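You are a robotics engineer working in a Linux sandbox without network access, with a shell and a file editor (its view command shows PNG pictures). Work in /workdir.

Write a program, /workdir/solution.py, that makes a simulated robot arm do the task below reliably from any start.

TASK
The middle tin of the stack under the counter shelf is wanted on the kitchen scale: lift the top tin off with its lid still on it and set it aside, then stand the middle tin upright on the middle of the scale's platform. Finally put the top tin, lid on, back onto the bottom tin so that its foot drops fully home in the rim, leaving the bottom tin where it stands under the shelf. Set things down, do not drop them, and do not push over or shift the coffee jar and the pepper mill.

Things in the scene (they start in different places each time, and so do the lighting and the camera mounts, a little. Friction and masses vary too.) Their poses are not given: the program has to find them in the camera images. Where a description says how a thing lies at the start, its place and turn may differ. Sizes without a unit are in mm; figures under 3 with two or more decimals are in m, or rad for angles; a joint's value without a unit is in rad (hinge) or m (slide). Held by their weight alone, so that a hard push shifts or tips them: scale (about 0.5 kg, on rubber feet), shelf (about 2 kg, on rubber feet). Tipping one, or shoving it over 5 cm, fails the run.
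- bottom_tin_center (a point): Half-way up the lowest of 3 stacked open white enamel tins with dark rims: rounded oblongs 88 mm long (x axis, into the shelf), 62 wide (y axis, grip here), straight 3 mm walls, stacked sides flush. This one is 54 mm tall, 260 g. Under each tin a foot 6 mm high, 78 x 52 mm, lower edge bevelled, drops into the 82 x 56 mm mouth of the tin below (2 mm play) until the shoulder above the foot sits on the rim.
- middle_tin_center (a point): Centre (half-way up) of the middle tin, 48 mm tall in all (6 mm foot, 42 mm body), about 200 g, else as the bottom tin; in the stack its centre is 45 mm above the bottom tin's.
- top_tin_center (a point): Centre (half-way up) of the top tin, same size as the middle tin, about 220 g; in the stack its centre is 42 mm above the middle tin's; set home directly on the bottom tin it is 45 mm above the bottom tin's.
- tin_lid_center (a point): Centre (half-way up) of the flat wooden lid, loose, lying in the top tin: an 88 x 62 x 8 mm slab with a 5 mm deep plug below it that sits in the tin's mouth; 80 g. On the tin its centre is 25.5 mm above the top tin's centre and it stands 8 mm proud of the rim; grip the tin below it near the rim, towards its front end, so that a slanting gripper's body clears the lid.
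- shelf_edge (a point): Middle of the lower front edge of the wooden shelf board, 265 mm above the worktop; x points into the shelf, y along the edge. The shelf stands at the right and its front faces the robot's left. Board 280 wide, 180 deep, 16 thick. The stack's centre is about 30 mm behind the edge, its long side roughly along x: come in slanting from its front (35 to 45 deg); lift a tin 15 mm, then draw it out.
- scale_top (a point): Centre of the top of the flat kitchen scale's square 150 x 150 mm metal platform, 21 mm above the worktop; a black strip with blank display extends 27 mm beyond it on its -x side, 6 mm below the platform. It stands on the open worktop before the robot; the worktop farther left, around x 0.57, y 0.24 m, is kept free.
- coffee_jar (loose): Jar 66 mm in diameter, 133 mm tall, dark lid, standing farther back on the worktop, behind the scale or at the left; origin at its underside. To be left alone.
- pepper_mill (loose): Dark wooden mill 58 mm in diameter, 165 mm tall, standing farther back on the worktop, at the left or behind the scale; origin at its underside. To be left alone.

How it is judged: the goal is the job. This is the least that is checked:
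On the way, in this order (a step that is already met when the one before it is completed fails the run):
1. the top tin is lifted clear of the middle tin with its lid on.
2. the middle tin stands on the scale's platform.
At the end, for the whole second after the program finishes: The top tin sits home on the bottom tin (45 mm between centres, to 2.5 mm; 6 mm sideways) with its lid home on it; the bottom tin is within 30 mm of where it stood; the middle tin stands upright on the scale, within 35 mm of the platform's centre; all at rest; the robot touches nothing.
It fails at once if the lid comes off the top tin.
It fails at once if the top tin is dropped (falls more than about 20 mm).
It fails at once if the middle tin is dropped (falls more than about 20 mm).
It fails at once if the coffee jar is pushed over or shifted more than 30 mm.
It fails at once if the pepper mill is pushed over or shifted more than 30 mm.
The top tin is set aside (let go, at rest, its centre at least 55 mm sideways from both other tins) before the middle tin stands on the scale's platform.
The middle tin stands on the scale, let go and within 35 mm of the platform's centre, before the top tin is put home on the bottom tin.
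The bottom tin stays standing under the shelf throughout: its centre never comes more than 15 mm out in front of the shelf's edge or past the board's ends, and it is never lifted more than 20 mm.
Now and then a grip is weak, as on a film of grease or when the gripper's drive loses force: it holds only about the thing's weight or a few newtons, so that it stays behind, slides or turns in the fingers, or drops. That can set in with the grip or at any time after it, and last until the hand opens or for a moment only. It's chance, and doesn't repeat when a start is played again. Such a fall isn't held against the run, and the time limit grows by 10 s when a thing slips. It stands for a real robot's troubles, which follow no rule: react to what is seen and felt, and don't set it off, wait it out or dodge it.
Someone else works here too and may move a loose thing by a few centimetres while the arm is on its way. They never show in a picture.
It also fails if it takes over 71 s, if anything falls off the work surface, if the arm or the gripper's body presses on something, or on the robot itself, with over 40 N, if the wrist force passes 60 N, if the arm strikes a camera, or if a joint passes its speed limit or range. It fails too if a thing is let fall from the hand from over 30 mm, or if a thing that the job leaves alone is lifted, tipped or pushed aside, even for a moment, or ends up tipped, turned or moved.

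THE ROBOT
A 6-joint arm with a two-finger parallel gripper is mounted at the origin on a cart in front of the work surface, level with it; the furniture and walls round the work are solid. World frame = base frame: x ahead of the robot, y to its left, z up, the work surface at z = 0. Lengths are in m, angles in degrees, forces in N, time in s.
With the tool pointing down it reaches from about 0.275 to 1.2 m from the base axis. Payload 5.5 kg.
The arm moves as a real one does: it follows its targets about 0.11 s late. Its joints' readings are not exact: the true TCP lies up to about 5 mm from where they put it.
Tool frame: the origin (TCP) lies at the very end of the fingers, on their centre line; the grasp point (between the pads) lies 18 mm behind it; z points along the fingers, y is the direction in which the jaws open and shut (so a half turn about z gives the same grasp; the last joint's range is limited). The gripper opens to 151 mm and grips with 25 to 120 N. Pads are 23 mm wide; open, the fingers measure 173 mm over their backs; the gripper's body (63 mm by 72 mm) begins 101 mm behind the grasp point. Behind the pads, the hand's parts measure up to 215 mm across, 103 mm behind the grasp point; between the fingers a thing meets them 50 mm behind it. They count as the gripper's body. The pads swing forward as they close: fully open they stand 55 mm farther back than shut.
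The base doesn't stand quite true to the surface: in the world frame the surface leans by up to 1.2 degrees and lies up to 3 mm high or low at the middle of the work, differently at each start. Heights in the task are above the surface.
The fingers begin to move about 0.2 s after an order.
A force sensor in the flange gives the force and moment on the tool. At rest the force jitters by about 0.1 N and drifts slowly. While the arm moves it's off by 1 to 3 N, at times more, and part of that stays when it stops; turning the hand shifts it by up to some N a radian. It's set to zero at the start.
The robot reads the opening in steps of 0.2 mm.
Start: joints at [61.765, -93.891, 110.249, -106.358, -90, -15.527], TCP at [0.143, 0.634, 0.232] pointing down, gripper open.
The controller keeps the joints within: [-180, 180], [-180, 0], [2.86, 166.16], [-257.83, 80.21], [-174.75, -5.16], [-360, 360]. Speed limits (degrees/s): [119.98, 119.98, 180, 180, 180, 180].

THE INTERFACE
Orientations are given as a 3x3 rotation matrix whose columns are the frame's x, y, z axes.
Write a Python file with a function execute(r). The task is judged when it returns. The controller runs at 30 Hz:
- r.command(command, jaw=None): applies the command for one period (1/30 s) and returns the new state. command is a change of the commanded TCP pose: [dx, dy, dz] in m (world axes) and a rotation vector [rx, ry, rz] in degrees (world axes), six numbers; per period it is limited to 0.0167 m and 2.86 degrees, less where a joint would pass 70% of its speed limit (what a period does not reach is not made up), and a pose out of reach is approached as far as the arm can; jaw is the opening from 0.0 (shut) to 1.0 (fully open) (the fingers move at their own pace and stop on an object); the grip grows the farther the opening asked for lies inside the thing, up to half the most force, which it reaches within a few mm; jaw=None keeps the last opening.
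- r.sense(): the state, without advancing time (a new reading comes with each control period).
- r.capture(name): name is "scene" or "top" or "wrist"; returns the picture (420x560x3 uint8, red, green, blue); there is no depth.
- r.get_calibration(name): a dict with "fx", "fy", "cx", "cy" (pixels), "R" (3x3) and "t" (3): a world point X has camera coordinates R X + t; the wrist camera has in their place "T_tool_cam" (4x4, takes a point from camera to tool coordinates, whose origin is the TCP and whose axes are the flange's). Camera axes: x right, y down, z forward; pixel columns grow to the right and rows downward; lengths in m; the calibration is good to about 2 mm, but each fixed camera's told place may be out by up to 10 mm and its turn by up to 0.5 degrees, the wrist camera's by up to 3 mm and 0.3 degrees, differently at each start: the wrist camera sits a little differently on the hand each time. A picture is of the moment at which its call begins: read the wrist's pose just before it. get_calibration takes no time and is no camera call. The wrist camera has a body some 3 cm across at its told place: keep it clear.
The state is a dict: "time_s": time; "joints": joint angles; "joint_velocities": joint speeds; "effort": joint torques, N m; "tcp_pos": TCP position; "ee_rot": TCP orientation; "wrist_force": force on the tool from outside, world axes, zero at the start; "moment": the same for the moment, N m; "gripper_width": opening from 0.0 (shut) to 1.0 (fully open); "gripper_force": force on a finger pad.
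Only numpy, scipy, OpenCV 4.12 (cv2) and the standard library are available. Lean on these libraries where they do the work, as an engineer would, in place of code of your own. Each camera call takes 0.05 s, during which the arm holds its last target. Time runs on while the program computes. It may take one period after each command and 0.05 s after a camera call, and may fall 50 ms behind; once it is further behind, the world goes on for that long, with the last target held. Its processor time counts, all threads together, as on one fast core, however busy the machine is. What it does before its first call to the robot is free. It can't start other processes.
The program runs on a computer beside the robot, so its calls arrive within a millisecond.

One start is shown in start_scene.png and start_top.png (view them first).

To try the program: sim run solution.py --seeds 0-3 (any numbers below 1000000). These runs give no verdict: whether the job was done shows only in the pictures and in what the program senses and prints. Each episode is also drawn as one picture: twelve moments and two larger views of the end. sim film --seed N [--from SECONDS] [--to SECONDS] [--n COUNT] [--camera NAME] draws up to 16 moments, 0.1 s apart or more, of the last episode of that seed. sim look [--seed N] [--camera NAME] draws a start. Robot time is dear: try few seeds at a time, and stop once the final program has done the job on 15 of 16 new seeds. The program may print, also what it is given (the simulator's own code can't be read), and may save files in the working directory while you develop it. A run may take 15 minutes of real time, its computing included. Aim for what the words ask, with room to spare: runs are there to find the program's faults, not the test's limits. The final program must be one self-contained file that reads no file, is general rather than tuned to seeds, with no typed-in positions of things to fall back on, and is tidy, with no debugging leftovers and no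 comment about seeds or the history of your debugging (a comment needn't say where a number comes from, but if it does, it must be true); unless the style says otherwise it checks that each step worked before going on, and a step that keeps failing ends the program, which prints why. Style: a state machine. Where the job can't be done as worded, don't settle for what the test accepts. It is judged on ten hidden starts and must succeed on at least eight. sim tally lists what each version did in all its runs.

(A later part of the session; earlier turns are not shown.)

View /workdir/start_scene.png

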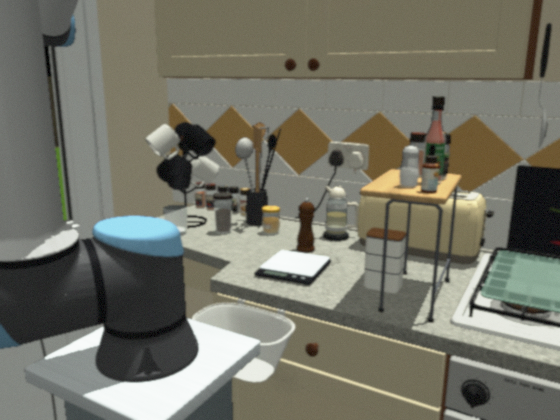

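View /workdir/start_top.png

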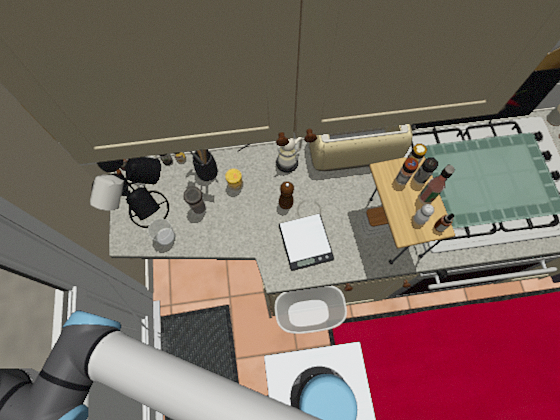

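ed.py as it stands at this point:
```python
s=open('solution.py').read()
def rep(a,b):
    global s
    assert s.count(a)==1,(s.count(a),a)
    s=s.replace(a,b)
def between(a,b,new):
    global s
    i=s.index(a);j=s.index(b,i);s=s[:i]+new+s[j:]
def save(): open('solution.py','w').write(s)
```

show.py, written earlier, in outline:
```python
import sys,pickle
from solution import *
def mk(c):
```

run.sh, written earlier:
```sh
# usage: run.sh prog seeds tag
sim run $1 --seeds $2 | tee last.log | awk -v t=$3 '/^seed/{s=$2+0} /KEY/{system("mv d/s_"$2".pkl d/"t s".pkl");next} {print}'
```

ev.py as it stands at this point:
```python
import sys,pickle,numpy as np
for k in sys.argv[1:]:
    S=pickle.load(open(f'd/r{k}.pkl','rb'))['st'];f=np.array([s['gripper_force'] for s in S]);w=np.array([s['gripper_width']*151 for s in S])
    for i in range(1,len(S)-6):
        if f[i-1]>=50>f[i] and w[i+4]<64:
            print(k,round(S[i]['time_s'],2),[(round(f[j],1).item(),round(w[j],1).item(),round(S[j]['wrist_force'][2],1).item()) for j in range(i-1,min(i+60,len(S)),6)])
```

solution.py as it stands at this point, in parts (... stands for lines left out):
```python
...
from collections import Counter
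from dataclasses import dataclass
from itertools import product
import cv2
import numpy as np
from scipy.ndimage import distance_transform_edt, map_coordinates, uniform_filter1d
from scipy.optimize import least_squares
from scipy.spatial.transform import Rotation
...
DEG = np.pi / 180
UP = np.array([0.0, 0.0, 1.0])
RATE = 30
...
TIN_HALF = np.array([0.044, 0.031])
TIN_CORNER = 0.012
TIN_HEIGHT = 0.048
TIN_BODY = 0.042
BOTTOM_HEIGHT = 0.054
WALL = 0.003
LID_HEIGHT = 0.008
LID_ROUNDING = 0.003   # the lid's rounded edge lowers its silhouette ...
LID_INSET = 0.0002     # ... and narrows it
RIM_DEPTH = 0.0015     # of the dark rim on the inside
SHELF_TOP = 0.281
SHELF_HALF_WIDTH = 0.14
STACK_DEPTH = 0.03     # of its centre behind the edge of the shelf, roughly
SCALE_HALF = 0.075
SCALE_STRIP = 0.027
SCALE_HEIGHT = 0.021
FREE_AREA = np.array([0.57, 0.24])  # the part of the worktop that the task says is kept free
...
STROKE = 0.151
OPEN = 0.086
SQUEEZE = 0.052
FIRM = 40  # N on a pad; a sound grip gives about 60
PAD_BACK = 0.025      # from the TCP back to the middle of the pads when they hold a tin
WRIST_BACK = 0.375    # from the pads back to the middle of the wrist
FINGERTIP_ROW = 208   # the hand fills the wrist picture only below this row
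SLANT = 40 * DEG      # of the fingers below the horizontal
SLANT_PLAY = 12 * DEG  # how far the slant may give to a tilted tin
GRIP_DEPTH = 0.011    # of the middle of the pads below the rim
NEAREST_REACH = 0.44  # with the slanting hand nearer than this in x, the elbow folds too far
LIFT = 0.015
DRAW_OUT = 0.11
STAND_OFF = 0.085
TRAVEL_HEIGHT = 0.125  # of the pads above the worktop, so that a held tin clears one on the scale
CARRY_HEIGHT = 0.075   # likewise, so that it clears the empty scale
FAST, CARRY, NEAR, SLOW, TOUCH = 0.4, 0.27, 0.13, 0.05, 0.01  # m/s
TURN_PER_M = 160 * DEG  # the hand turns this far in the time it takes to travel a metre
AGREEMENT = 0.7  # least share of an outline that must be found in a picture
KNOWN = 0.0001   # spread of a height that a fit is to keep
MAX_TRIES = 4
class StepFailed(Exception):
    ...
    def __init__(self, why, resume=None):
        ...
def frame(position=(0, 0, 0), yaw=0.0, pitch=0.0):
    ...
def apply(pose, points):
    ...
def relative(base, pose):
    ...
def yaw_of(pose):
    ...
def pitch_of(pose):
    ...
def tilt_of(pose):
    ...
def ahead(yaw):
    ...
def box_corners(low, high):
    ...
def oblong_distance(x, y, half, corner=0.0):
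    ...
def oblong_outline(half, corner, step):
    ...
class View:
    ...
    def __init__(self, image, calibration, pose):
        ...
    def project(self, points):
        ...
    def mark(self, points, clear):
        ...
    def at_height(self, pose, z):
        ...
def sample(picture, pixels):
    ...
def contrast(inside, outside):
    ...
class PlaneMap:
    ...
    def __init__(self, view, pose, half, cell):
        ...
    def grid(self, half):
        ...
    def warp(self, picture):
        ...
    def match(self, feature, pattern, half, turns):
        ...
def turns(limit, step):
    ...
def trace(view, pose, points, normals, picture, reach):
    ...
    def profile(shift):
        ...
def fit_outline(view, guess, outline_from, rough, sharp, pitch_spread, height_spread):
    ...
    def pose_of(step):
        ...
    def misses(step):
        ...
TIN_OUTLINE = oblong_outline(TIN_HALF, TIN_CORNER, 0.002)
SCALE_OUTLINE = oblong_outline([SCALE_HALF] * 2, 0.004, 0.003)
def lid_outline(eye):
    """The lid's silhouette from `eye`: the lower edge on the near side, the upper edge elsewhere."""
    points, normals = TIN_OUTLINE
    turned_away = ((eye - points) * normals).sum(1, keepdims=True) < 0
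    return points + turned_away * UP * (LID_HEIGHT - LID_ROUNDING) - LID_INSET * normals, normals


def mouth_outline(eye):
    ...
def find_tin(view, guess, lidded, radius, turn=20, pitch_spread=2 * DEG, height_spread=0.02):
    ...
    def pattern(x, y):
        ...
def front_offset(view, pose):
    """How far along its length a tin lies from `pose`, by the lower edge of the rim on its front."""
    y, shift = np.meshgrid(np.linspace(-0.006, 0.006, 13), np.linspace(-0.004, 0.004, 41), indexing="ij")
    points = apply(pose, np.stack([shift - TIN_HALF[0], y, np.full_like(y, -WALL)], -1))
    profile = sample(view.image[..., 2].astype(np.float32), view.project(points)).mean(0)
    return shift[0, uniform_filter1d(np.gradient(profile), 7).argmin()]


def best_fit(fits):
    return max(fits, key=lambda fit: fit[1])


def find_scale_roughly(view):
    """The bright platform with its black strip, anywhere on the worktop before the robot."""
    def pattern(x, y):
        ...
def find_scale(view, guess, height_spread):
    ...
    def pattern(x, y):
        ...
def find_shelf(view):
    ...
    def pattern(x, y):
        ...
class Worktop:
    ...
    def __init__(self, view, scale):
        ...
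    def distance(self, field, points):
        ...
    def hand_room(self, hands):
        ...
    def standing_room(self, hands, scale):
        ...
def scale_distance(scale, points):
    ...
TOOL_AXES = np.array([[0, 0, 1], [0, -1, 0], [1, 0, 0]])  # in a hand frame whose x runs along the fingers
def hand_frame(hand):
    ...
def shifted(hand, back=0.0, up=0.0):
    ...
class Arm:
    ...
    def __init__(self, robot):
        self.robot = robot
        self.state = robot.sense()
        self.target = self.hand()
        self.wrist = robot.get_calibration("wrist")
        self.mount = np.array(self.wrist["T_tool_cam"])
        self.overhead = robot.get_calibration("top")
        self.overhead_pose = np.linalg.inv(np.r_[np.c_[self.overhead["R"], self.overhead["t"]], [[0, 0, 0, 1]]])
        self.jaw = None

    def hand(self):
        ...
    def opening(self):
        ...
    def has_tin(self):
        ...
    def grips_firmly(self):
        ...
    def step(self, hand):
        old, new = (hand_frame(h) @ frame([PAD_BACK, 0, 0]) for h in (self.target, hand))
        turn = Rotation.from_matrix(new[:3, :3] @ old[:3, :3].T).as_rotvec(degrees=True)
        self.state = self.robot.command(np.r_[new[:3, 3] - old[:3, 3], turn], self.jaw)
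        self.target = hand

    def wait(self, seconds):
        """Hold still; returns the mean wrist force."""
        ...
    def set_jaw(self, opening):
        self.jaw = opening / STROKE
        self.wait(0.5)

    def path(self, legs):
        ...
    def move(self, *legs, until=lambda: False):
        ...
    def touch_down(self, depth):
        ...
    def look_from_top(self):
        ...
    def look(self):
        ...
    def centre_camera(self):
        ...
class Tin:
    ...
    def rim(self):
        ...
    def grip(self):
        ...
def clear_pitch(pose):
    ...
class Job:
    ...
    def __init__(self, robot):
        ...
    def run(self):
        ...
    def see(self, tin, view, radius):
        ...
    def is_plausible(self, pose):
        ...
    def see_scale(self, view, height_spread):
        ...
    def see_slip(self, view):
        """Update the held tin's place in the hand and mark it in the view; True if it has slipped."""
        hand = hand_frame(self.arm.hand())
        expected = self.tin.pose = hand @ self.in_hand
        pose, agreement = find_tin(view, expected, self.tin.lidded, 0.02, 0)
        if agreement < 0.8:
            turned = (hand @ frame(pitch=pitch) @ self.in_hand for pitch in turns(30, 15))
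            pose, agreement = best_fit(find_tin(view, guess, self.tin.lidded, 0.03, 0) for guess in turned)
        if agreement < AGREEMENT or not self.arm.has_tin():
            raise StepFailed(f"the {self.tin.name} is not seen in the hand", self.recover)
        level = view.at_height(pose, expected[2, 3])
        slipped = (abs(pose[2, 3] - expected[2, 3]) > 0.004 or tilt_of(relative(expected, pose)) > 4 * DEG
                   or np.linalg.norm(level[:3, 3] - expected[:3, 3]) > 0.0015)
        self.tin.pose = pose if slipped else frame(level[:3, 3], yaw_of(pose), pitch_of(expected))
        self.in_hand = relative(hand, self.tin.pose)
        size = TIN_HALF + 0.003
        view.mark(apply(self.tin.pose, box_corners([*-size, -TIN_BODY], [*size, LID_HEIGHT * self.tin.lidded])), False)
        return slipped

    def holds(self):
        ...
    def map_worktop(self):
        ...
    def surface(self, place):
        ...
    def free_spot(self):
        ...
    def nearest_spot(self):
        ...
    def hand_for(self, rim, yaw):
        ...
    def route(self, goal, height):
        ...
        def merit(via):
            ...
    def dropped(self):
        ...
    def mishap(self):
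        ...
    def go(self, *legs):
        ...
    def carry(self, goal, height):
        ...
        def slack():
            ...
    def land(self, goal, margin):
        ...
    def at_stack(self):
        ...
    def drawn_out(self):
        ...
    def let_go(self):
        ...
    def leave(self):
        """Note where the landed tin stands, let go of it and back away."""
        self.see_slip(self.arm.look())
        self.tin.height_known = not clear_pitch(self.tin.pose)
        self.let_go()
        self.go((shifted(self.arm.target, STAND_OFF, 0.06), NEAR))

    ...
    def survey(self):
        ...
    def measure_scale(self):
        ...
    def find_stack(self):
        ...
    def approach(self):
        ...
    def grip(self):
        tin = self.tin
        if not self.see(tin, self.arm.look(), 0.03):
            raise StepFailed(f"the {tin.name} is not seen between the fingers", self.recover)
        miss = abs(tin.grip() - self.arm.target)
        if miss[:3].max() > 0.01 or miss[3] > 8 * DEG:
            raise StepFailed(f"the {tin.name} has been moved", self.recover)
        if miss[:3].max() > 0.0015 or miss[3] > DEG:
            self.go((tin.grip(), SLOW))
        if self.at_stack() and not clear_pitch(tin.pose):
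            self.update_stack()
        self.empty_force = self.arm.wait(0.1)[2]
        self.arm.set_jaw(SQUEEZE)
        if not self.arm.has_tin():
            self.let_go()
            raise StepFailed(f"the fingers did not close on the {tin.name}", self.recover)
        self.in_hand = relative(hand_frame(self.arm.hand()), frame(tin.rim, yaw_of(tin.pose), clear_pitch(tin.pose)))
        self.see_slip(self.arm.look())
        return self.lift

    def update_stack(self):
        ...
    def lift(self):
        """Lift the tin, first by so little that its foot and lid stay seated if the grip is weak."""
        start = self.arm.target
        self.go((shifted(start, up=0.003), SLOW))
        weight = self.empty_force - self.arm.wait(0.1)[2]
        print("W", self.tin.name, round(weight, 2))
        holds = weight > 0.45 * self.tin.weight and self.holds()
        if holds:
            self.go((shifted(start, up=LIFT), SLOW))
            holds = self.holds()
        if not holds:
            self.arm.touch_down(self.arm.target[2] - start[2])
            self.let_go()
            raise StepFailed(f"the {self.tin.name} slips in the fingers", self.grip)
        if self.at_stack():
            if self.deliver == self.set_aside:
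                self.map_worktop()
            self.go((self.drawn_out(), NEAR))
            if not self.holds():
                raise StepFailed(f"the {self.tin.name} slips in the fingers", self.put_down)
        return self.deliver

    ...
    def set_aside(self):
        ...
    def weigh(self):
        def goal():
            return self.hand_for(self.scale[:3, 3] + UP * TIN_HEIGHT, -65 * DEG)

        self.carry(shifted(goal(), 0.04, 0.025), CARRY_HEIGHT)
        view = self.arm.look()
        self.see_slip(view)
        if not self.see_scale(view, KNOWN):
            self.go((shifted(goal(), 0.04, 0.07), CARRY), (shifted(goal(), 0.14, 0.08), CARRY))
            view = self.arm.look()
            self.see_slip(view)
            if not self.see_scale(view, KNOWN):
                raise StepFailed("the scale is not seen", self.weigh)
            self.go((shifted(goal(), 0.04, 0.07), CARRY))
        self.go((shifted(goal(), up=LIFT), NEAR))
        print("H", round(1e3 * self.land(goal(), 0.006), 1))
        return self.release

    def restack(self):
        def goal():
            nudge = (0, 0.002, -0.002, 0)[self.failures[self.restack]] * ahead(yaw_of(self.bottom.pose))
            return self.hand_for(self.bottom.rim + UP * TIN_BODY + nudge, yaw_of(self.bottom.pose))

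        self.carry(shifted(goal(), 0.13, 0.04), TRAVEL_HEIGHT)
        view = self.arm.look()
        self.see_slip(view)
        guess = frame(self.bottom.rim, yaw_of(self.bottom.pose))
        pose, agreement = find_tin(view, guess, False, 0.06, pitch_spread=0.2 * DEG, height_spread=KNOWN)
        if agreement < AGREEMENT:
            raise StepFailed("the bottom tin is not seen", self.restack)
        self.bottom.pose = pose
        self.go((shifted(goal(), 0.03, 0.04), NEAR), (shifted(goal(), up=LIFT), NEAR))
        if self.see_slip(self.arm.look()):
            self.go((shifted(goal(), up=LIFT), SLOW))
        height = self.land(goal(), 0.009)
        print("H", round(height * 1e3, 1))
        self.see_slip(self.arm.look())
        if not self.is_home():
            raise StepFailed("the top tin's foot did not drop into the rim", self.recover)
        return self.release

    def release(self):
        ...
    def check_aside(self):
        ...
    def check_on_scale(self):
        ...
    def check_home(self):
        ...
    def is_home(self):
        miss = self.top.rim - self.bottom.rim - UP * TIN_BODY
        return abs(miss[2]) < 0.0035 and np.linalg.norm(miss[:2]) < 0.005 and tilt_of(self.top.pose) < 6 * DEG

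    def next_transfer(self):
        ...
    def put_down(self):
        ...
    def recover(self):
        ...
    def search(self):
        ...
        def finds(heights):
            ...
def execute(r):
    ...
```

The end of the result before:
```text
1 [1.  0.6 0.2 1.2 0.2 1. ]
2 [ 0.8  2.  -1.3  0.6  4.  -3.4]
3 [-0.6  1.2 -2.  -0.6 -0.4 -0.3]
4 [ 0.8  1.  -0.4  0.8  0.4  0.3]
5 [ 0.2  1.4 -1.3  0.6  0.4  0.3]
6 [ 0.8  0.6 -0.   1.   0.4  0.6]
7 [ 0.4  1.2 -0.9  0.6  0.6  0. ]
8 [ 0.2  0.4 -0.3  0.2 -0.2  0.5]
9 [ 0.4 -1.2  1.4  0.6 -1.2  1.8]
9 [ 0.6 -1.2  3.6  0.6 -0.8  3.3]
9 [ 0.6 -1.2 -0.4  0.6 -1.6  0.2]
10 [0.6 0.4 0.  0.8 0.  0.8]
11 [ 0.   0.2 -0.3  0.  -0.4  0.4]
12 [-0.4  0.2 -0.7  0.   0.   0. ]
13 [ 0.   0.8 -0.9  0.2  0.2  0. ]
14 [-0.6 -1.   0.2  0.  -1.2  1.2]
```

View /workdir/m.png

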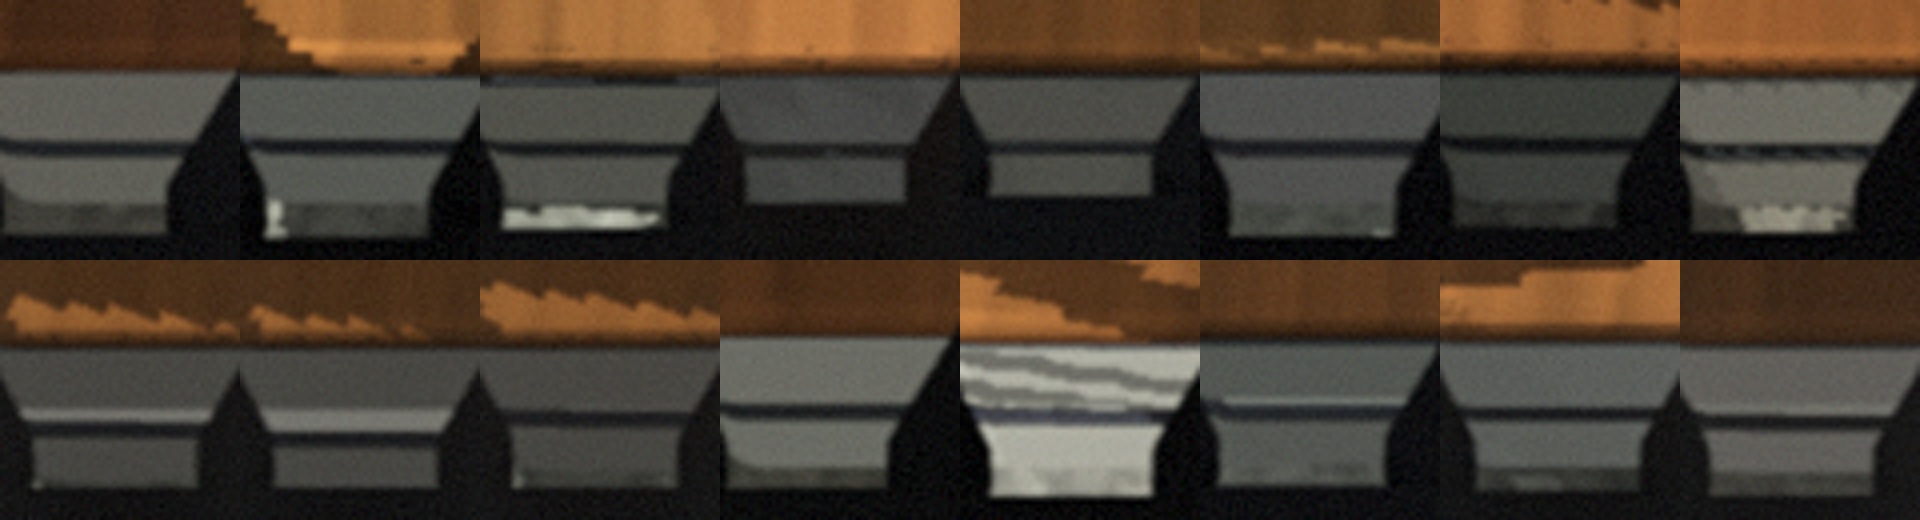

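```bash
cd /workdir; python3 - <<'E'
from ed import *
between('LID_ROUNDING = ','SHELF_TOP','''LID_ROUNDING = 0.003  # by which the lid's rounded edge lowers its silhouette
RIM_DEPTH = 0.0015  # of the dark rim on the inside
FRONT_BIAS = 0.0005  # by which the front rims seem out of line when the foot is centred
''')
rep(' - LID_INSET * normals','')
rep('''        self.target = hand

''','''        self.target = hand
        self.grip_dipped |= not self.grips_firmly()

''')
rep('        self.jaw = None\n','        self.jaw = None\n        self.grip_dipped = False\n')
rep('        self.wait(0.5)\n','        self.wait(0.5)\n        self.grip_dipped = False\n')
between('        slipped = (abs','        self.tin.pose = pose if','''        slipped = (self.arm.grip_dipped or tilt_of(relative(expected, pose)) > 5 * DEG
                   or abs(pose[2, 3] - expected[2, 3]) > 0.0025
                   or np.linalg.norm(level[:3, 3] - expected[:3, 3]) > 0.0015)
        self.arm.grip_dipped = False
''')
rep('        start = self.arm.target\n        self.go((shifted(start, up=0.003)','        start, standing = self.arm.target, self.tin.pose\n        self.go((shifted(start, up=0.003)')
rep('''            self.let_go()
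            raise StepFailed(f"the {self.tin.name} slips in the fingers", self.grip)''','''            self.let_go()
            self.tin.pose = standing
            raise StepFailed(f"the {self.tin.name} slips in the fingers", self.grip)''')
rep('(0, 0.002, -0.002, 0)','(0, -0.0015, 0.0015, 0)')
rep('''        if self.see_slip(self.arm.look()):
            self.go((shifted(goal(), up=LIFT), SLOW))
''','''        view = self.arm.look()
        self.see_slip(view)
        # The lid has play in its tin, so the last correction goes by the front rims of the two tins.
        offset = front_offset(view, self.bottom.pose) - front_offset(view, self.top.pose) - FRONT_BIAS
        self.bottom.pose = self.bottom.pose @ frame([np.clip(offset, -0.0025, 0.0025), 0, 0])
''')
rep('abs(miss[2]) < 0.0035','abs(miss[2]) < 0.003')
save()
E
cat > inj.py <<'E'

# fault injection (tests only)
_cmd=Rec.command; ST={'n':0,'held':False,'p':None,'on':False,'done':set(),'k':0}
def command(s,c,j=None):
    x=s.r.sense(); held=j is not None and j<.4 and x['gripper_force']>1
    if held and not ST['held']: ST['p']=x['tcp_pos'].copy()
    ST['held']=held; name=JOB[0].deliver.__name__ if JOB else ''
    if held and name in FAULT and name not in ST['done'] and np.linalg.norm(x['tcp_pos'][:2]-ST['p'][:2])>FAULT[name][1]:
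        ST['done'].add(name); ST['on']=FAULT[name][0]; ST['k']=0; print('INJECT',name,ST['on'],round(x['time_s'],1),x['tcp_pos'])
    if j is not None and j>.5: ST['on']=False
    if ST['on']=='drop':
        ST['k']+=1
        if ST['k']<14: j=.46
    x=dict(_cmd(s,c,j))
    if ST['on']=='slack': x['gripper_force']=10.
    return x
Rec.command=command; JOB=[]; _run=Job.run
def run(s): JOB.append(s); _run(s)
Job.run=run
E
t(){ (cat solution.py dbg_tail.py inj.py; echo "FAULT=$2") > dbgi.py; bash run.sh dbgi.py $1 r; }
t 15-15 "{'set_aside':('slack',.17)}"; t 3-3 "{'restack':('slack',.15)}"; t 16-16 "{'weigh':('drop',.15)}"; t 9-9 "{'set_aside':('drop',.35)}"
```

```text
seed 15: ran (58.57 s)
  peaks (forces smoothed over 0.04 s; joint_speed as a share of its limit): {'wrist_N': 6.77, 'joint_speed': 0.3}
  printed:
    W top tin 2.63
    INJECT set_aside slack 13.3 [ 0.5392 -0.076   0.1091]
    13.4 s, set_aside: the grip on the top tin went slack; trying again
    W top tin 2.95
    H 6.1
    W middle tin 2.29
    H 2.8
    W top tin 2.7
    H 2.3
    Done: the middle tin is on the scale and the top tin is home on the bottom tin.
    mount 0.0073
seed 15 drawn, picture: /workdir/pics/film_30_15.png
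1 run
seed 3: ran (63.27 s, 0.08 s of it while the program computed)
  peaks (forces smoothed over 0.04 s; joint_speed as a share of its limit): {'wrist_N': 15.42, 'joint_speed': 0.5}; upsets: ['scale was moved 25 mm at 2.4 s']
  printed:
    W top tin 4.11
    H 6.4
    W middle tin 1.9
    30.4 s, weigh: the hand was held up on its way; trying again
    H 3.6
    W top tin 4.31
    INJECT restack slack 44.8 [0.5894 0.0502 0.105 ]
    44.8 s, restack: the grip on the top tin went slack; trying again
    W top tin 4.12
    H 0.7
    Done: the middle tin is on the scale and the top tin is home on the bottom tin.
    mount 0.0045
seed 3 drawn, picture: /workdir/pics/film_31_3.png
1 run
seed 16: ran (57.99 s, 0.24 s of it while the program computed)
  peaks (forces smoothed over 0.04 s; joint_speed as a share of its limit): {'wrist_N': 7.38, 'joint_speed': 0.4}; upsets: ['scale was moved 20 mm at 2.6 s']
  printed:
    W top tin 3.45
    H 1.6
    W middle tin 1.88
    INJECT weigh drop 28.7 [ 0.4858 -0.1996  0.0873]
    28.9 s, weigh: the grip on the middle tin went slack; trying again
    29.0 s, put_down: the middle tin slipped out of the hand; trying again
    W middle tin 1.94
    H 0.9
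    W top tin 3.87
    H 0.2
    Done: the middle tin is on the scale and the top tin is home on the bottom tin.
    mount 0.0048
seed 16 drawn, picture: /workdir/pics/film_32_16.png
1 run
seed 9: ran (64.64 s, 0.17 s of it while the program computed)
  peaks (forces smoothed over 0.04 s; joint_speed as a share of its limit): {'wrist_N': 10.33, 'joint_speed': 0.33}; upsets: ['scale was moved 22 mm at 4.2 s']
  printed:
    W top tin 3.56
    INJECT set_aside drop 13.7 [0.547  0.0758 0.0836]
    13.9 s, set_aside: the grip on the top tin went slack; trying again
    13.9 s, put_down: the top tin slipped out of the hand; trying again
    W top tin 3.34
    H 7.7
    W middle tin 2.21
    H 2.2
    W top tin 3.78
    H 8.2
    52.5 s, restack: the top tin's foot did not drop into the rim; trying again
    H 8.1
    58.9 s, restack: the top tin's foot did not drop into the rim; trying again
    62.2 s, restack: the bottom tin is not seen; trying again
    Stopped in restack: the bottom tin is not seen
    mount 0.0031
seed 9 drawn, picture: /workdir/pics/film_33_9.png
1 run
```

```bash
cd /workdir; python3 ev.py 3 9 15; python3 show.py 3 24 37; python3 show.py 15 24 60|cut -c1-110;python3 show.py 9 14 44|cut -c1-110; python3 show.py 9 44 70; python3 - <<'E'
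from show import *
for s in pickle.load(open('d/r3.pkl','rb'))['st']:
    if 29.2<s['time_s']<30.2: print(round(s['time_s'],2),s['tcp_pos']*1e3,s['wrist_force'],round(s['gripper_force']))
E
```

View /workdir/m.png

```text
3 28.95 [(64.2, 60.9, -1.3), (69.8, 60.6, -0.9), (69.8, 60.6, -0.3), (69.8, 60.6, -0.8), (69.8, 60.6, -0.4), (69.8, 60.6, -0.3), (70.2, 60.6, 3.4), (70.1, 60.6, -0.7), (70.1, 60.6, -1.0), (70.1, 60.6, -1.0), (70.1, 60.6, -0.5)]
18 24.8 find_tin False 0.98 [ 496.1 -210.   106.5] [-85.9   0.2   0.7] rel [ 1.4 -0.2  9.9] [-2.1 -2.4 -1.1] 64 60.9
19 26.3 find_tin False 0.98 [ 488.4 -100.8  106.9] [-85.8   0.4   0.7] rel [ 1.3 -0.2 10.3] [-1.7 -2.5 -0.9] 64 60.9
20 28.6 find_tin False 0.98 [469.7 246.9  90.4] [-65.    0.2   0.8] rel [ 1.4 -0.2  9.9] [-1.4 -2.6 -1.1] 64 60.9
21 28.6 find_scale 0.0001 0.97 [485.7 211.8  17.8] [-6.9 -0.8  0. ] rel [ 40.   -0.4 -62.6] [-1.4 -2.6 -1.1] 64 60.9
22 33.0 find_tin False 0.82 [468.6 249.1  85.7] [-65.    1.2  -0.1] rel [ 0.2 -0.1  5.1] [-1.3 -2.8 -0.8] 70 60.6
23 33.0 find_scale 0.0001 1.00 [486.  212.2  17.8] [-7.1 -0.4 -0.3] rel [ 41.1   0.2 -62.8] [-1.3 -2.8 -0.8] 70 60.6
24 35.4 find_tin False 0.97 [486.6 211.1  69. ] [-65.    2.6   0.1] rel [ 1.5 -0.2  4.7] [-1.4 -2.6  1. ] 70 60.6
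18 25.4 find_tin True 1.00 [590.2 249.7  80.8] [-35.    0.4   0.4] rel [ 6.8 -0.   9.6] [-0.4 -4.1 -0.4] 64 61
19 27.6 find_tin True 1.00 [590.5 249.7  51.4] [-35.    0.3   0.4] rel [ 6.8 -0.1  9.7] [ 0.2 -3.7  2.3] 64 61
20 29.6 find_tin True 0.91 [591.6 249.8  49.6] [-35.1   0.5   0.5] rel [ 92.6   0.7 -52.2] [-0.2 -3.9  2.3] 0 
21 32.3 find_tin False 1.00 [ 536.5 -234.1   91.1] [-83.1   0.9   0.5] rel [ 83.3   0.9 -38.8] [-1.3 -3.7  2.6
22 33.7 find_tin False 1.00 [ 535.7 -234.4   91.3] [-83.1   1.    0.5] rel [ 0.3 -0.9 11.1] [-1.9 -4.2  2.7] 0
23 34.4 find_tin False 1.00 [ 536.6 -235.    91.2] [-83.    1.    0.4] rel [ 0.9 -0.2 10.8] [-1.8 -4.6  5.1] 6
24 35.1 find_tin False 1.00 [ 536.3 -234.8   93.8] [-83.    1.    0.4] rel [ 0.9 -0.2 10.8] [-1.7 -4.   0.4] 6
25 36.0 find_tin False 1.00 [ 536.3 -234.8  105.8] [-83.    1.1   0.4] rel [ 0.9 -0.2 10.8] [-1.8 -3.9  0.2] 6
26 37.5 find_tin False 1.00 [ 523.2 -126.   105.8] [-82.9   1.1   0.3] rel [ 0.9 -0.2 10.8] [-1.4 -4.3  0.5] 6
27 39.2 find_tin False 1.00 [500.9  79.   90.7] [-65.    0.9   0.4] rel [ 1.  -0.2 10.6] [-1.  -4.3  0.6] 64 6
28 39.2 find_scale 0.0001 0.99 [516.9  42.7  18.1] [15.6 -0.4 -0.2] rel [ 40.7  -0.9 -62. ] [-1.  -4.3  0.6] 6
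29 41.7 find_tin False 1.00 [517.1  42.6  68.7] [-65.    0.9   0.4] rel [ 1.  -0.2 10.7] [-0.9 -4.1  3.1] 64 6
30 43.7 find_tin False 1.00 [517.3  44.   68. ] [-64.9   0.8   0.5] rel [ 84.8   0.6 -50. ] [-1.  -4.1  2.3] 0
31 43.7 find_scale 0.0001 0.76 [517.2  42.5  18.1] [15.8 -0.9  0.3] rel [ 86.1  -0.1 -99.9] [-1.  -4.1  2.3] 0
32 45.4 find_tin True 0.93 [591.7 249.8  49.7] [-35.    0.4   0.6] rel [ 93.3  -0.  -42. ] [-0.2 -3.9  2.7] 0 
33 46.9 find_tin True 1.00 [589.6 250.1  50.6] [-34.9  -0.4   0.8] rel [ 6.6 -0.9  9. ] [-0.5 -4.   2.5] 0 86.
34 47.5 find_tin True 0.98 [590.8 250.5  51. ] [-35.1   0.1   0.7] rel [7.2 0.  9. ] [-0.9 -3.9  5.3] 64 61.1
35 48.3 find_tin True 0.99 [590.4 250.5  53.5] [-35.1   0.    0.7] rel [ 7.1 -0.   9.1] [-0.1 -3.7 -0.2] 64 61
36 49.1 find_tin True 0.98 [590.5 250.5  65.4] [-35.2  -0.    0.5] rel [7.2 0.  8.9] [-0.  -4.  -0.5] 64 61.1
37 51.6 find_tin True 0.97 [ 519.6 -105.6  130.6] [-83.    0.3   0.8] rel [ 6.6 -0.  10.3] [-1.5 -3.8 -0.5] 64
38 51.6 find_tin False 1.00 [ 537.1 -231.9   49.3] [-83.    0.    0.2] rel [134.1   1.9 -71. ] [-1.5 -3.8 -0.5
39 53.4 find_tin True 0.99 [ 537.2 -232.5  104.1] [-83.2   0.3   0.5] rel [7.  0.1 8.9] [-1.6 -4.1 -0.3] 64 61
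40 55.2 find_tin True 1.00 [ 537.4 -233.6   91.8] [-83.    0.2   0.3] rel [7.  0.1 9. ] [-1.4 -4.7  3.3] 64 61
41 55.2 find_tin True 1.00 [ 537.4 -233.7   91.7] [-83.    0.1   0.4] rel [7.1 0.1 8.8] [-1.4 -4.7  3.3] 64 61
42 57.2 find_tin True 1.00 [ 538.5 -234.4   88.9] [-82.8   0.3   0.5] rel [ 93.    1.  -53.8] [-1.4 -4.5  2.5]
11 15.9 find_tin True 0.32 [505.9 216.  115.8] [-39.7   0.5  -0.2] rel [ 20.2  -2.6 -28.9] [-6.1 -1.3 -0.7] 0 
12 15.9 find_tin True 0.36 [513.  213.1  98.8] [-41.8 -19.4   0.8] rel [ 27.5  -0.1 -45.9] [-6.1 -1.3 -0.7] 0 
13 15.9 find_tin True 0.29 [510.4 229.2 108.6] [-39.2  20.2   0.1] rel [ 15.   10.4 -36.1] [-6.1 -1.3 -0.7] 0 
14 15.9 find_tin True 1.00 [527.  209.6  52.1] [-39.2   0.7   0. ] rel [ 40.4   6.3 -92.6] [-6.1 -1.3 -0.7] 0 
15 15.9 find_tin True 1.00 [526.9 209.7  52.3] [-39.3   0.8  -0. ] rel [ 40.3   6.3 -92.4] [-6.1 -1.3 -0.7] 0 
16 17.2 find_tin True 0.95 [527.2 209.3  52.8] [-39.2  -0.1   0.3] rel [ 91.5  -0.1 -38.4] [-6.2 -1.9 -0.7] 0 
17 18.7 find_tin True 1.00 [525.3 210.   53.4] [-39.5  -0.1  -0.1] rel [ 4.1 -0.8 11.7] [-6.3 -1.3 -0.6] 0 86.
18 19.9 find_tin True 0.99 [530.5 206.6  54. ] [-37.1   0.1   0.1] rel [12.   0.7 11.3] [-7.2 -1.8  2.9] 63 60
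19 20.7 find_tin True 1.00 [530.2 206.6  56.4] [-37.   -0.3   0. ] rel [12.1  0.7 11.3] [-6.4 -1.6 -4. ] 64 60
20 21.5 find_tin True 0.99 [530.2 206.6  68.5] [-37.2  -0.6  -0.1] rel [12.1  0.7 11.4] [-6.5 -1.3 -4.4] 64 60
21 22.7 find_tin True 0.99 [579.6 240.1  81.5] [-34.9  -0.4  -0. ] rel [12.1  0.7 11.7] [-6.4 -2.  -4.1] 64 60
22 24.7 find_tin True 0.99 [579.8 240.1  53. ] [-35.    0.3  -0.1] rel [12.1  0.7 11.1] [-5.6 -2.1 -0.7] 64 60
23 26.7 find_tin True 0.99 [581.6 239.4  51.8] [-34.7   4.6   0.4] rel [ 99.    1.1 -50.2] [-6.3 -1.9 -1. ] 0 
24 29.6 find_tin False 1.00 [ 505.8 -267.1  100.5] [-69.   -0.6  -0.8] rel [ 84.2  -0.4 -38.2] [-7.2  0.2 -0.7
25 31.0 find_tin False 1.00 [ 505.4 -266.9  100. ] [-69.   -0.3  -0.4] rel [-0.5 -0.1 10.5] [-7.2  0.4 -0.5] 0
26 31.7 find_tin False 0.97 [ 505.8 -267.4  100. ] [-68.9  -0.2  -0.3] rel [-0.  -0.  10.2] [-7.8  0.7  2.9] 6
27 32.4 find_tin False 0.98 [ 505.5 -267.2  102.5] [-68.9  -0.2  -0.2] rel [-0.  -0.1 10.2] [-7.2  0.2 -2.7] 6
28 33.3 find_tin False 0.98 [ 505.6 -267.2  114.5] [-68.9  -0.3  -0.2] rel [-0.  -0.  10.1] [-7.  -0.1 -2.5] 6
29 34.8 find_tin False 0.97 [ 466.  -164.2  114.3] [-68.9  -0.4  -0.3] rel [ 0.1 -0.1  9.9] [-7.1  0.1 -2.4] 6
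30 36.6 find_tin False 0.96 [545.8  59.4  93.2] [-65.   -0.4  -0.3] rel [ 0.2 -0.1  9.7] [-7.3 -0.3 -2.3] 64 6
31 36.6 find_scale 0.0001 0.92 [541.9  12.5  20.8] [16.7  0.2 -0.4] rel [ 41.1 -23.4 -62.7] [-7.3 -0.3 -2.3] 6
32 39.2 find_tin False 0.98 [542.1  12.3  70.7] [-65.1  -0.3  -0.3] rel [ 0.2 -0.1  9.8] [-6.7  0.2 -0.5] 64 6
33 41.2 find_tin False 1.00 [542.6  13.2  71. ] [-64.9  -0.3  -0.4] rel [ 84.6   0.8 -49.8] [-6.9 -0.2 -0.6] 0
34 41.2 find_scale 0.0001 0.76 [543.   13.1  20.8] [16.5  0.4 -1. ] rel [  84.8    1.1 -100.1] [-6.9 -0.2 -0.6
35 43.0 find_tin True 0.99 [581.6 239.2  51.7] [-34.6   4.6   0.5] rel [ 93.1  -0.2 -41.3] [-6.  -1.9 -0.5] 0 
36 44.5 find_tin True 0.99 [579.7 239.8  52.4] [-34.8   4.7   0.5] rel [ 6.4 -0.6  9.4] [-6.6 -1.7 -0.7] 0 86.1
37 45.1 find_tin True 0.98 [581.1 239.6  52.5] [-34.9   4.2   0.2] rel [ 7.4 -0.2  9. ] [-7.2 -1.6  4. ] 63 60.4
38 45.9 find_tin True 0.97 [580.7 239.5  54.7] [-34.9   4.1   0.3] rel [ 7.6 -0.2  9. ] [-6.4 -2.  -4.4] 64 60.4
39 46.7 find_tin True 0.97 [580.6 239.6  66.8] [-35.    4.2   0.4] rel [ 7.5 -0.2  9.2] [-6.3 -1.9 -4.4] 64 60.4
40 49.4 find_tin True 0.97 [ 457.8 -146.3  138.8] [-68.8   4.5   0.3] rel [ 7.5 -0.2  9.3] [-7.3  0.4 -4.5] 64 60.4
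41 49.4 find_tin False 0.83 [ 505.7 -269.    58. ] [-68.2  -0.   -0.2] rel [139.2  -0.5 -71.5] [-7.3  0.4 -4.5] 64 60.4
42 51.2 find_tin True 0.98 [ 505.7 -269.5  113.2] [-68.4   4.4  -0.2] rel [ 7.9 -0.3  8.7] [-7.3  0.1 -4.1] 64 60.4
43 52.5 find_tin True 0.99 [ 505.4 -267.6  107. ] [-68.2   4.   -0.1] rel [ 7.9 -0.3  8.9] [-7.7  0.7  3.9] 64 60.4
44 55.8 find_tin True 0.99 [ 455.  -144.9  139. ] [-68.1   4.6   0.3] rel [ 7.5 -0.2  9.4] [-6.8  0.1 -4.5] 64 60.4
45 55.8 find_tin False 0.84 [ 505.8 -269.    58. ] [-68.7  -0.   -0.2] rel [141.5  -0.2 -71.5] [-6.8  0.1 -4.5] 64 60.4
46 57.6 find_tin True 0.95 [ 505.2 -268.   113.3] [-68.8   4.6  -0.2] rel [ 7.8 -0.2  8.9] [-7.5  0.4 -4.4] 64 60.4
47 58.9 find_tin True 0.98 [ 504.8 -266.2  106.8] [-68.6   3.8  -0.1] rel [ 7.9 -0.3  8.7] [-7.8  0.9  3.9] 64 60.4
48 62.2 find_tin True 0.98 [ 457.4 -147.4  138.8] [-68.7   4.4   0.4] rel [ 7.5 -0.2  9.3] [-7.1 -0.2 -4.6] 64 60.4
49 62.2 find_tin False 0.49 [ 576.6 -284.4   58. ] [-75.9  -0.    0.9] rel [178.9  59.9 -71.5] [-7.1 -0.2 -4.6] 64 60.4
50 63.2 find_tin True 0.98 [ 456.7 -146.2  138.8] [-68.5   4.5   0.4] rel [ 7.6 -0.2  9.3] [-7.1 -0.1 -4.6] 64 60.4
51 63.2 find_tin False 0.39 [ 576.  -281.9   58. ] [-75.5  -0.    0.2] rel [177.8  60.4 -71.5] [-7.1 -0.1 -4.6] 64 60.4
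29.22 [490.2 202.5  56.3] [-1.3 -3.2 -1.2] 70
29.25 [491.1 200.6  55.8] [-1.5 -2.4 -0.5] 70
29.28 [491.8 199.   55.3] [-1.4 -3.  -0.6] 70
29.32 [492.3 197.7  54.9] [-1.6 -2.9 -0.3] 70
29.35 [492.7 196.9  54.7] [-1.2 -3.2 -0.8] 70
29.38 [492.9 196.3  54.5] [-1.4 -2.7 -0.5] 70
29.42 [493.1 196.   54.4] [-1.2 -2.6 -0.4] 70
29.45 [493.2 195.8  54.4] [-1.2 -2.4 -0.6] 70
29.48 [493.3 195.7  54.4] [-1.4 -2.3 -0.6] 70
29.52 [493.3 195.7  54.4] [-1.3 -2.4 -0.8] 70
29.55 [493.3 195.7  54.4] [-1.3 -2.4 -0.8] 70
29.58 [493.3 195.7  54.4] [-1.2 -2.3 -0.7] 70
29.62 [493.3 195.7  54.4] [-1.4 -2.1 -0.6] 70
29.65 [493.3 195.7  54.3] [-1.3 -2.4 -0.8] 70
29.68 [493.3 195.7  54.3] [-1.2 -2.2 -0.4] 70
29.72 [493.4 195.7  54.1] [-1.3 -2.3 -0.4] 70
29.75 [493.4 195.7  53.8] [-1.  -2.3 -0.4] 70
29.78 [493.4 195.7  53.4] [-1.3 -2.1 -0.5] 70
29.82 [493.4 195.7  52.7] [-1.5 -2.1 -0.4] 70
29.85 [493.4 195.7  51.9] [-1.3 -2.4 -0.5] 70
29.88 [493.4 195.7  51. ] [-0.9 -2.8 -0.3] 70
29.92 [493.4 195.7  49.9] [-0.6 -2.9 -0.3] 70
29.95 [493.4 195.7  48.9] [-1.3 -2.5 -0.4] 70
29.98 [493.4 195.7  48. ] [-3.4 -1.8  5.6] 70
30.02 [493.6 195.7  47.5] [-5.  -1.7 15.6] 71
30.05 [494.  195.7  47.4] [-5.6 -1.5 19.6] 71
30.08 [494.1 195.6  47.6] [-1.9 -3.9 11. ] 71
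30.12 [494.  195.7  48. ] [-0.7 -2.8  3.4] 70
30.15 [493.7 195.7  48.3] [-1.9 -2.5  0. ] 70
30.18 [493.5 195.8  48.5] [-1.8 -2.7 -0.4] 70
```

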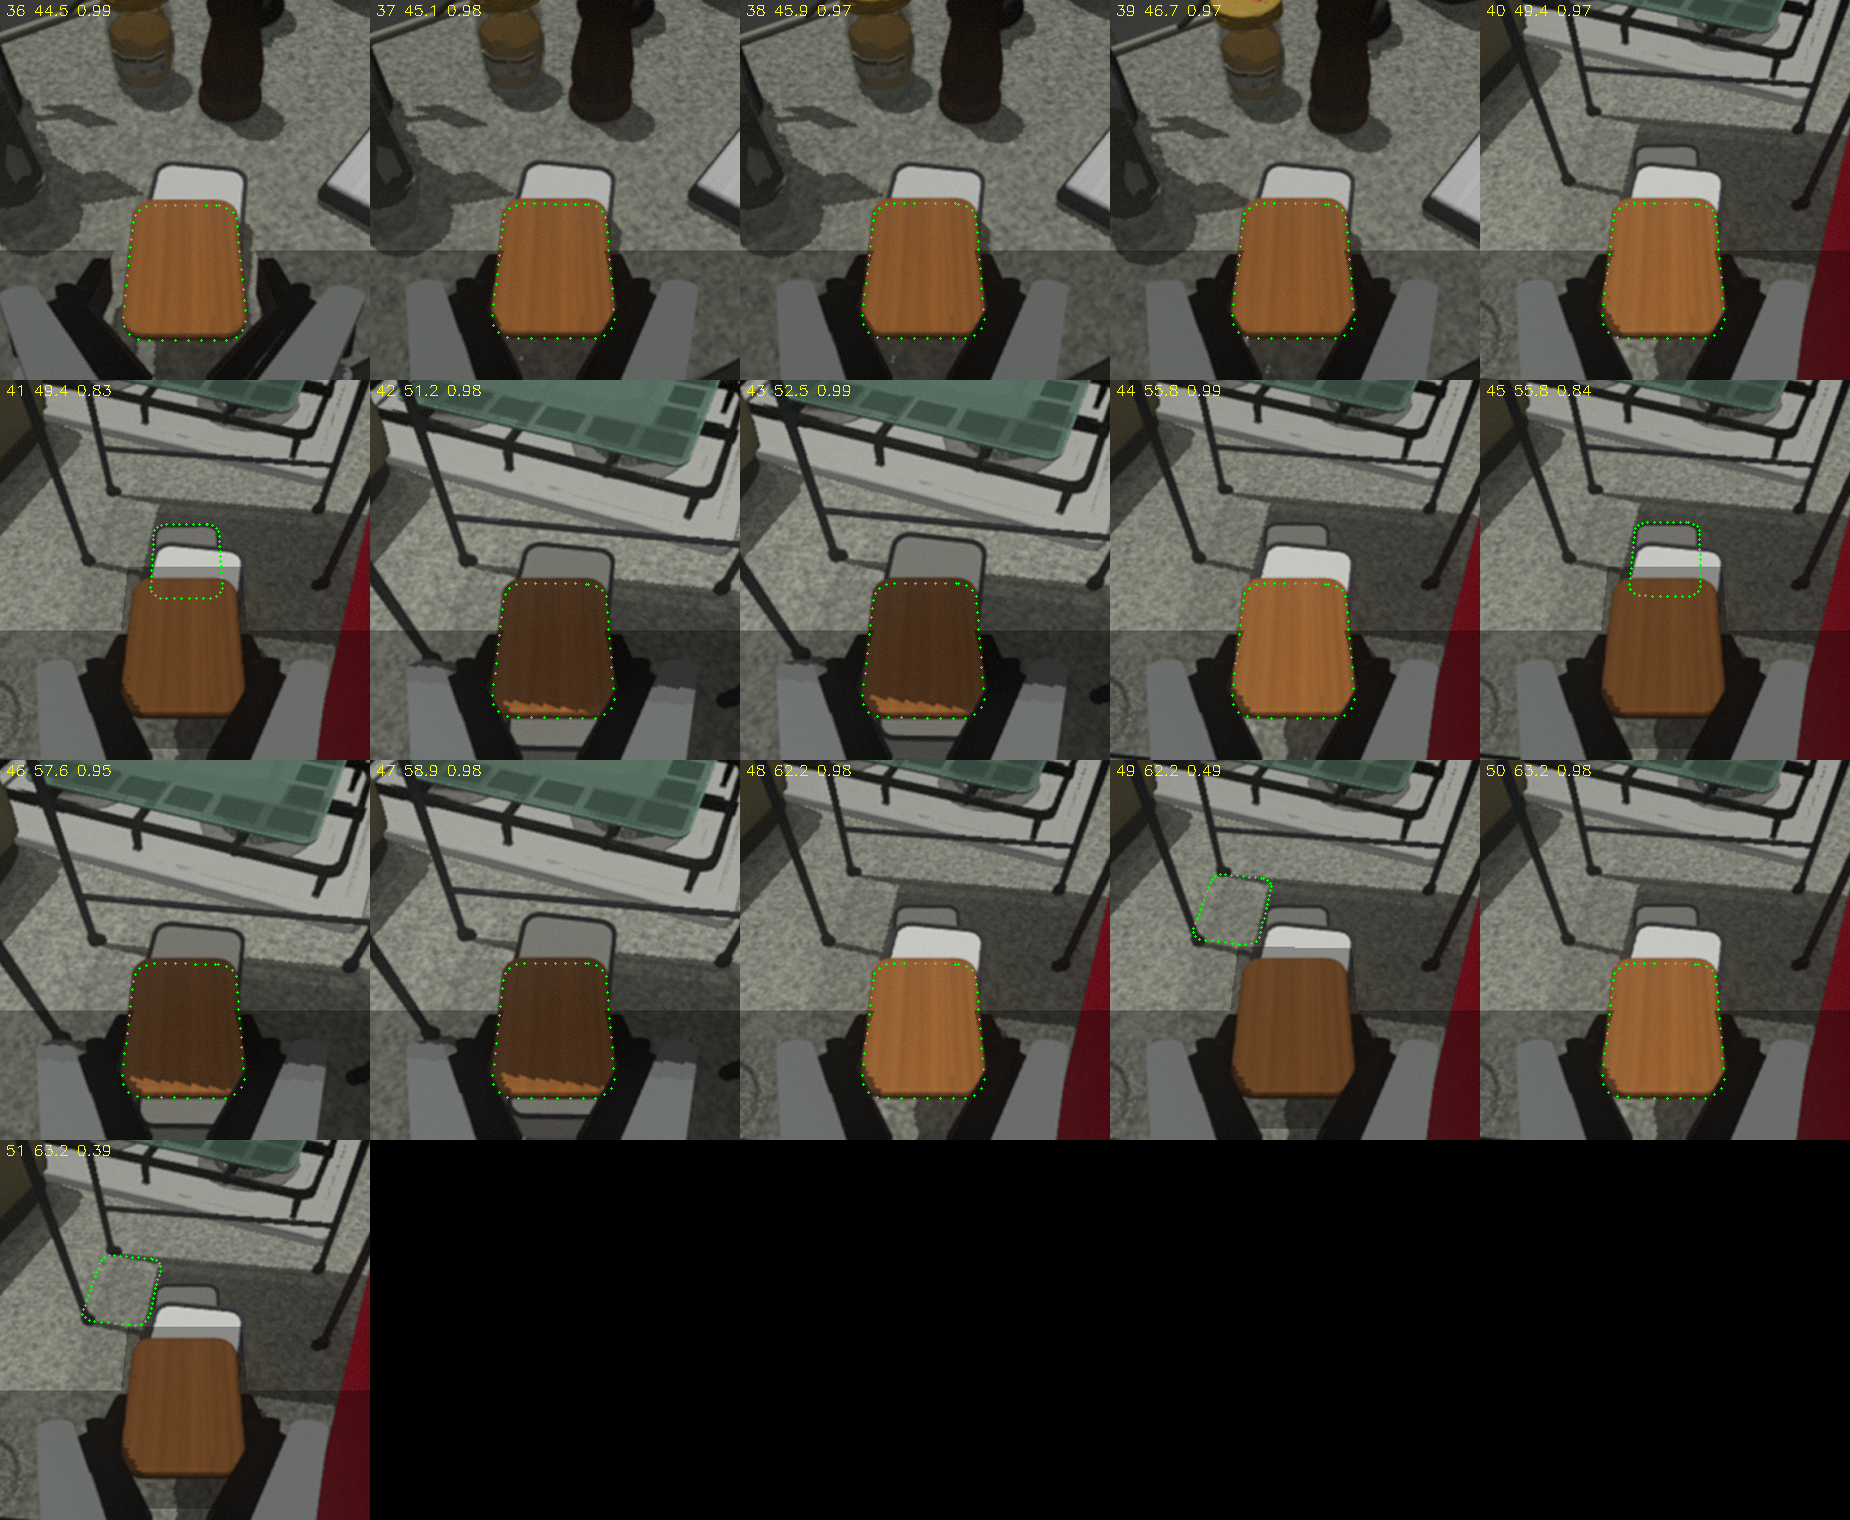

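```bash
cd /workdir; python3 - <<'E'
from ed import *
rep('def best_fit(','''def tin_box(pose, lidded):
    """Corners of a box round a tin, with a little to spare."""
    half = TIN_HALF + 0.002
    return apply(pose, box_corners([*-half, -TIN_BODY], [*half, LID_HEIGHT * lidded]))


def lid_is_off(view, pose):
    """True if the tin's open mouth shows beside the lid found at `pose`."""
    view.mark(tin_box(pose, True), False)
    return find_tin(view, pose, False, 0.03, height_spread=0.002)[1] > AGREEMENT


def best_fit(''')
between('        size = TIN_HALF + 0.003','        return slipped','        view.mark(tin_box(self.tin.pose, self.tin.lidded), False)\n')
save()
E
python3 - <<'E'
from show import *
I=[]
for k in range(1,17):
    C=[c for c in pickle.load(open(f'd/r{k}.pkl','rb'))['calls'] if c[0]=='find_tin' and c[5][1] and c[7][1]>.7 and c[8]['gripper_force']<1]
    z=lambda c:find_tin(mk(c),*c[5],**c[6])[0][2,3]*1e3
    A=[]
    for c in C:
        v=mk(c);v.mark(tin_box(c[7][0],True),False);A.append(round(float(find_tin(v,c[7][0],False,.03,height_spread=.002)[1]),2))
    print(k,np.array([z(C[-1])+42-z(C[1]),z(C[2])-z(C[1])]),A)
    I.append(cv2.resize(C[-1][2][165:255,225:315,::-1],None,fx=2.5,fy=2.5,interpolation=cv2.INTER_CUBIC))
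cv2.imwrite('m.png',np.vstack([np.hstack(I[:8]),np.hstack(I[8:16])]))
E
```

View /workdir/m.png

```text
1 [0.9 1.6] [0.0, 0.24, 0.46, 0.0, 0.0, 0.0, 0.0]
2 [-0.7  0.4] [0.39, 0.33, 0.49, 0.0, 0.0, 0.0, 0.0]
3 [0.8 0.6] [0.0, 0.35, 0.38, 0.0, 0.0, 0.0, 0.0, 0.0, 0.0]
4 [0.2 0.9] [0.0, 0.37, 0.46, 0.44, 0.0, 0.0, 0.37, 0.0]
5 [1.3 1.9] [0.49, 0.46, 0.51, 0.0, 0.0, 0.39, 0.0]
6 [0.6 1.2] [0.0, 0.0, 0.53, 0.0, 0.0, 0.0, 0.0, 0.0]
7 [0.9 1.2] [0.0, 0.36, 0.48, 0.0, 0.0, 0.0, 0.0]
8 [0.9 1. ] [0.0, 0.0, 0.45, 0.0, 0.0, 0.0, 0.0]
9 [-46.5   0.9] [0.0, 0.36, 0.44, 1.0, 1.0, 1.0, 1.0, 0.0, 0.36, 0.0]
10 [0.9 1.4] [0.35, 0.47, 0.52, 0.0, 0.0, 0.0, 0.3, 0.0]
11 [ 0.1 -0.1] [0.39, 0.62, 0.59, 0.0, 0.0, 0.0, 0.38]
12 [0.6 1.5] [0.0, 0.33, 0.4, 0.0, 0.0, 0.27, 0.0]
13 [1.  0.5] [0.0, 0.43, 0.49, 0.31, 0.0, 0.0, 0.0]
14 [0.9 0.8] [0.55, 0.49, 0.43, 0.0, 0.0, 0.0, 0.0]
15 [-0.  2.] [0.44, 0.0, 0.55, 0.0, 0.0, 0.0, 0.0, 0.3, 0.0]
16 [1.1 1.4] [0.43, 0.33, 0.47, 0.0, 0.0, 0.0, 0.0]
```

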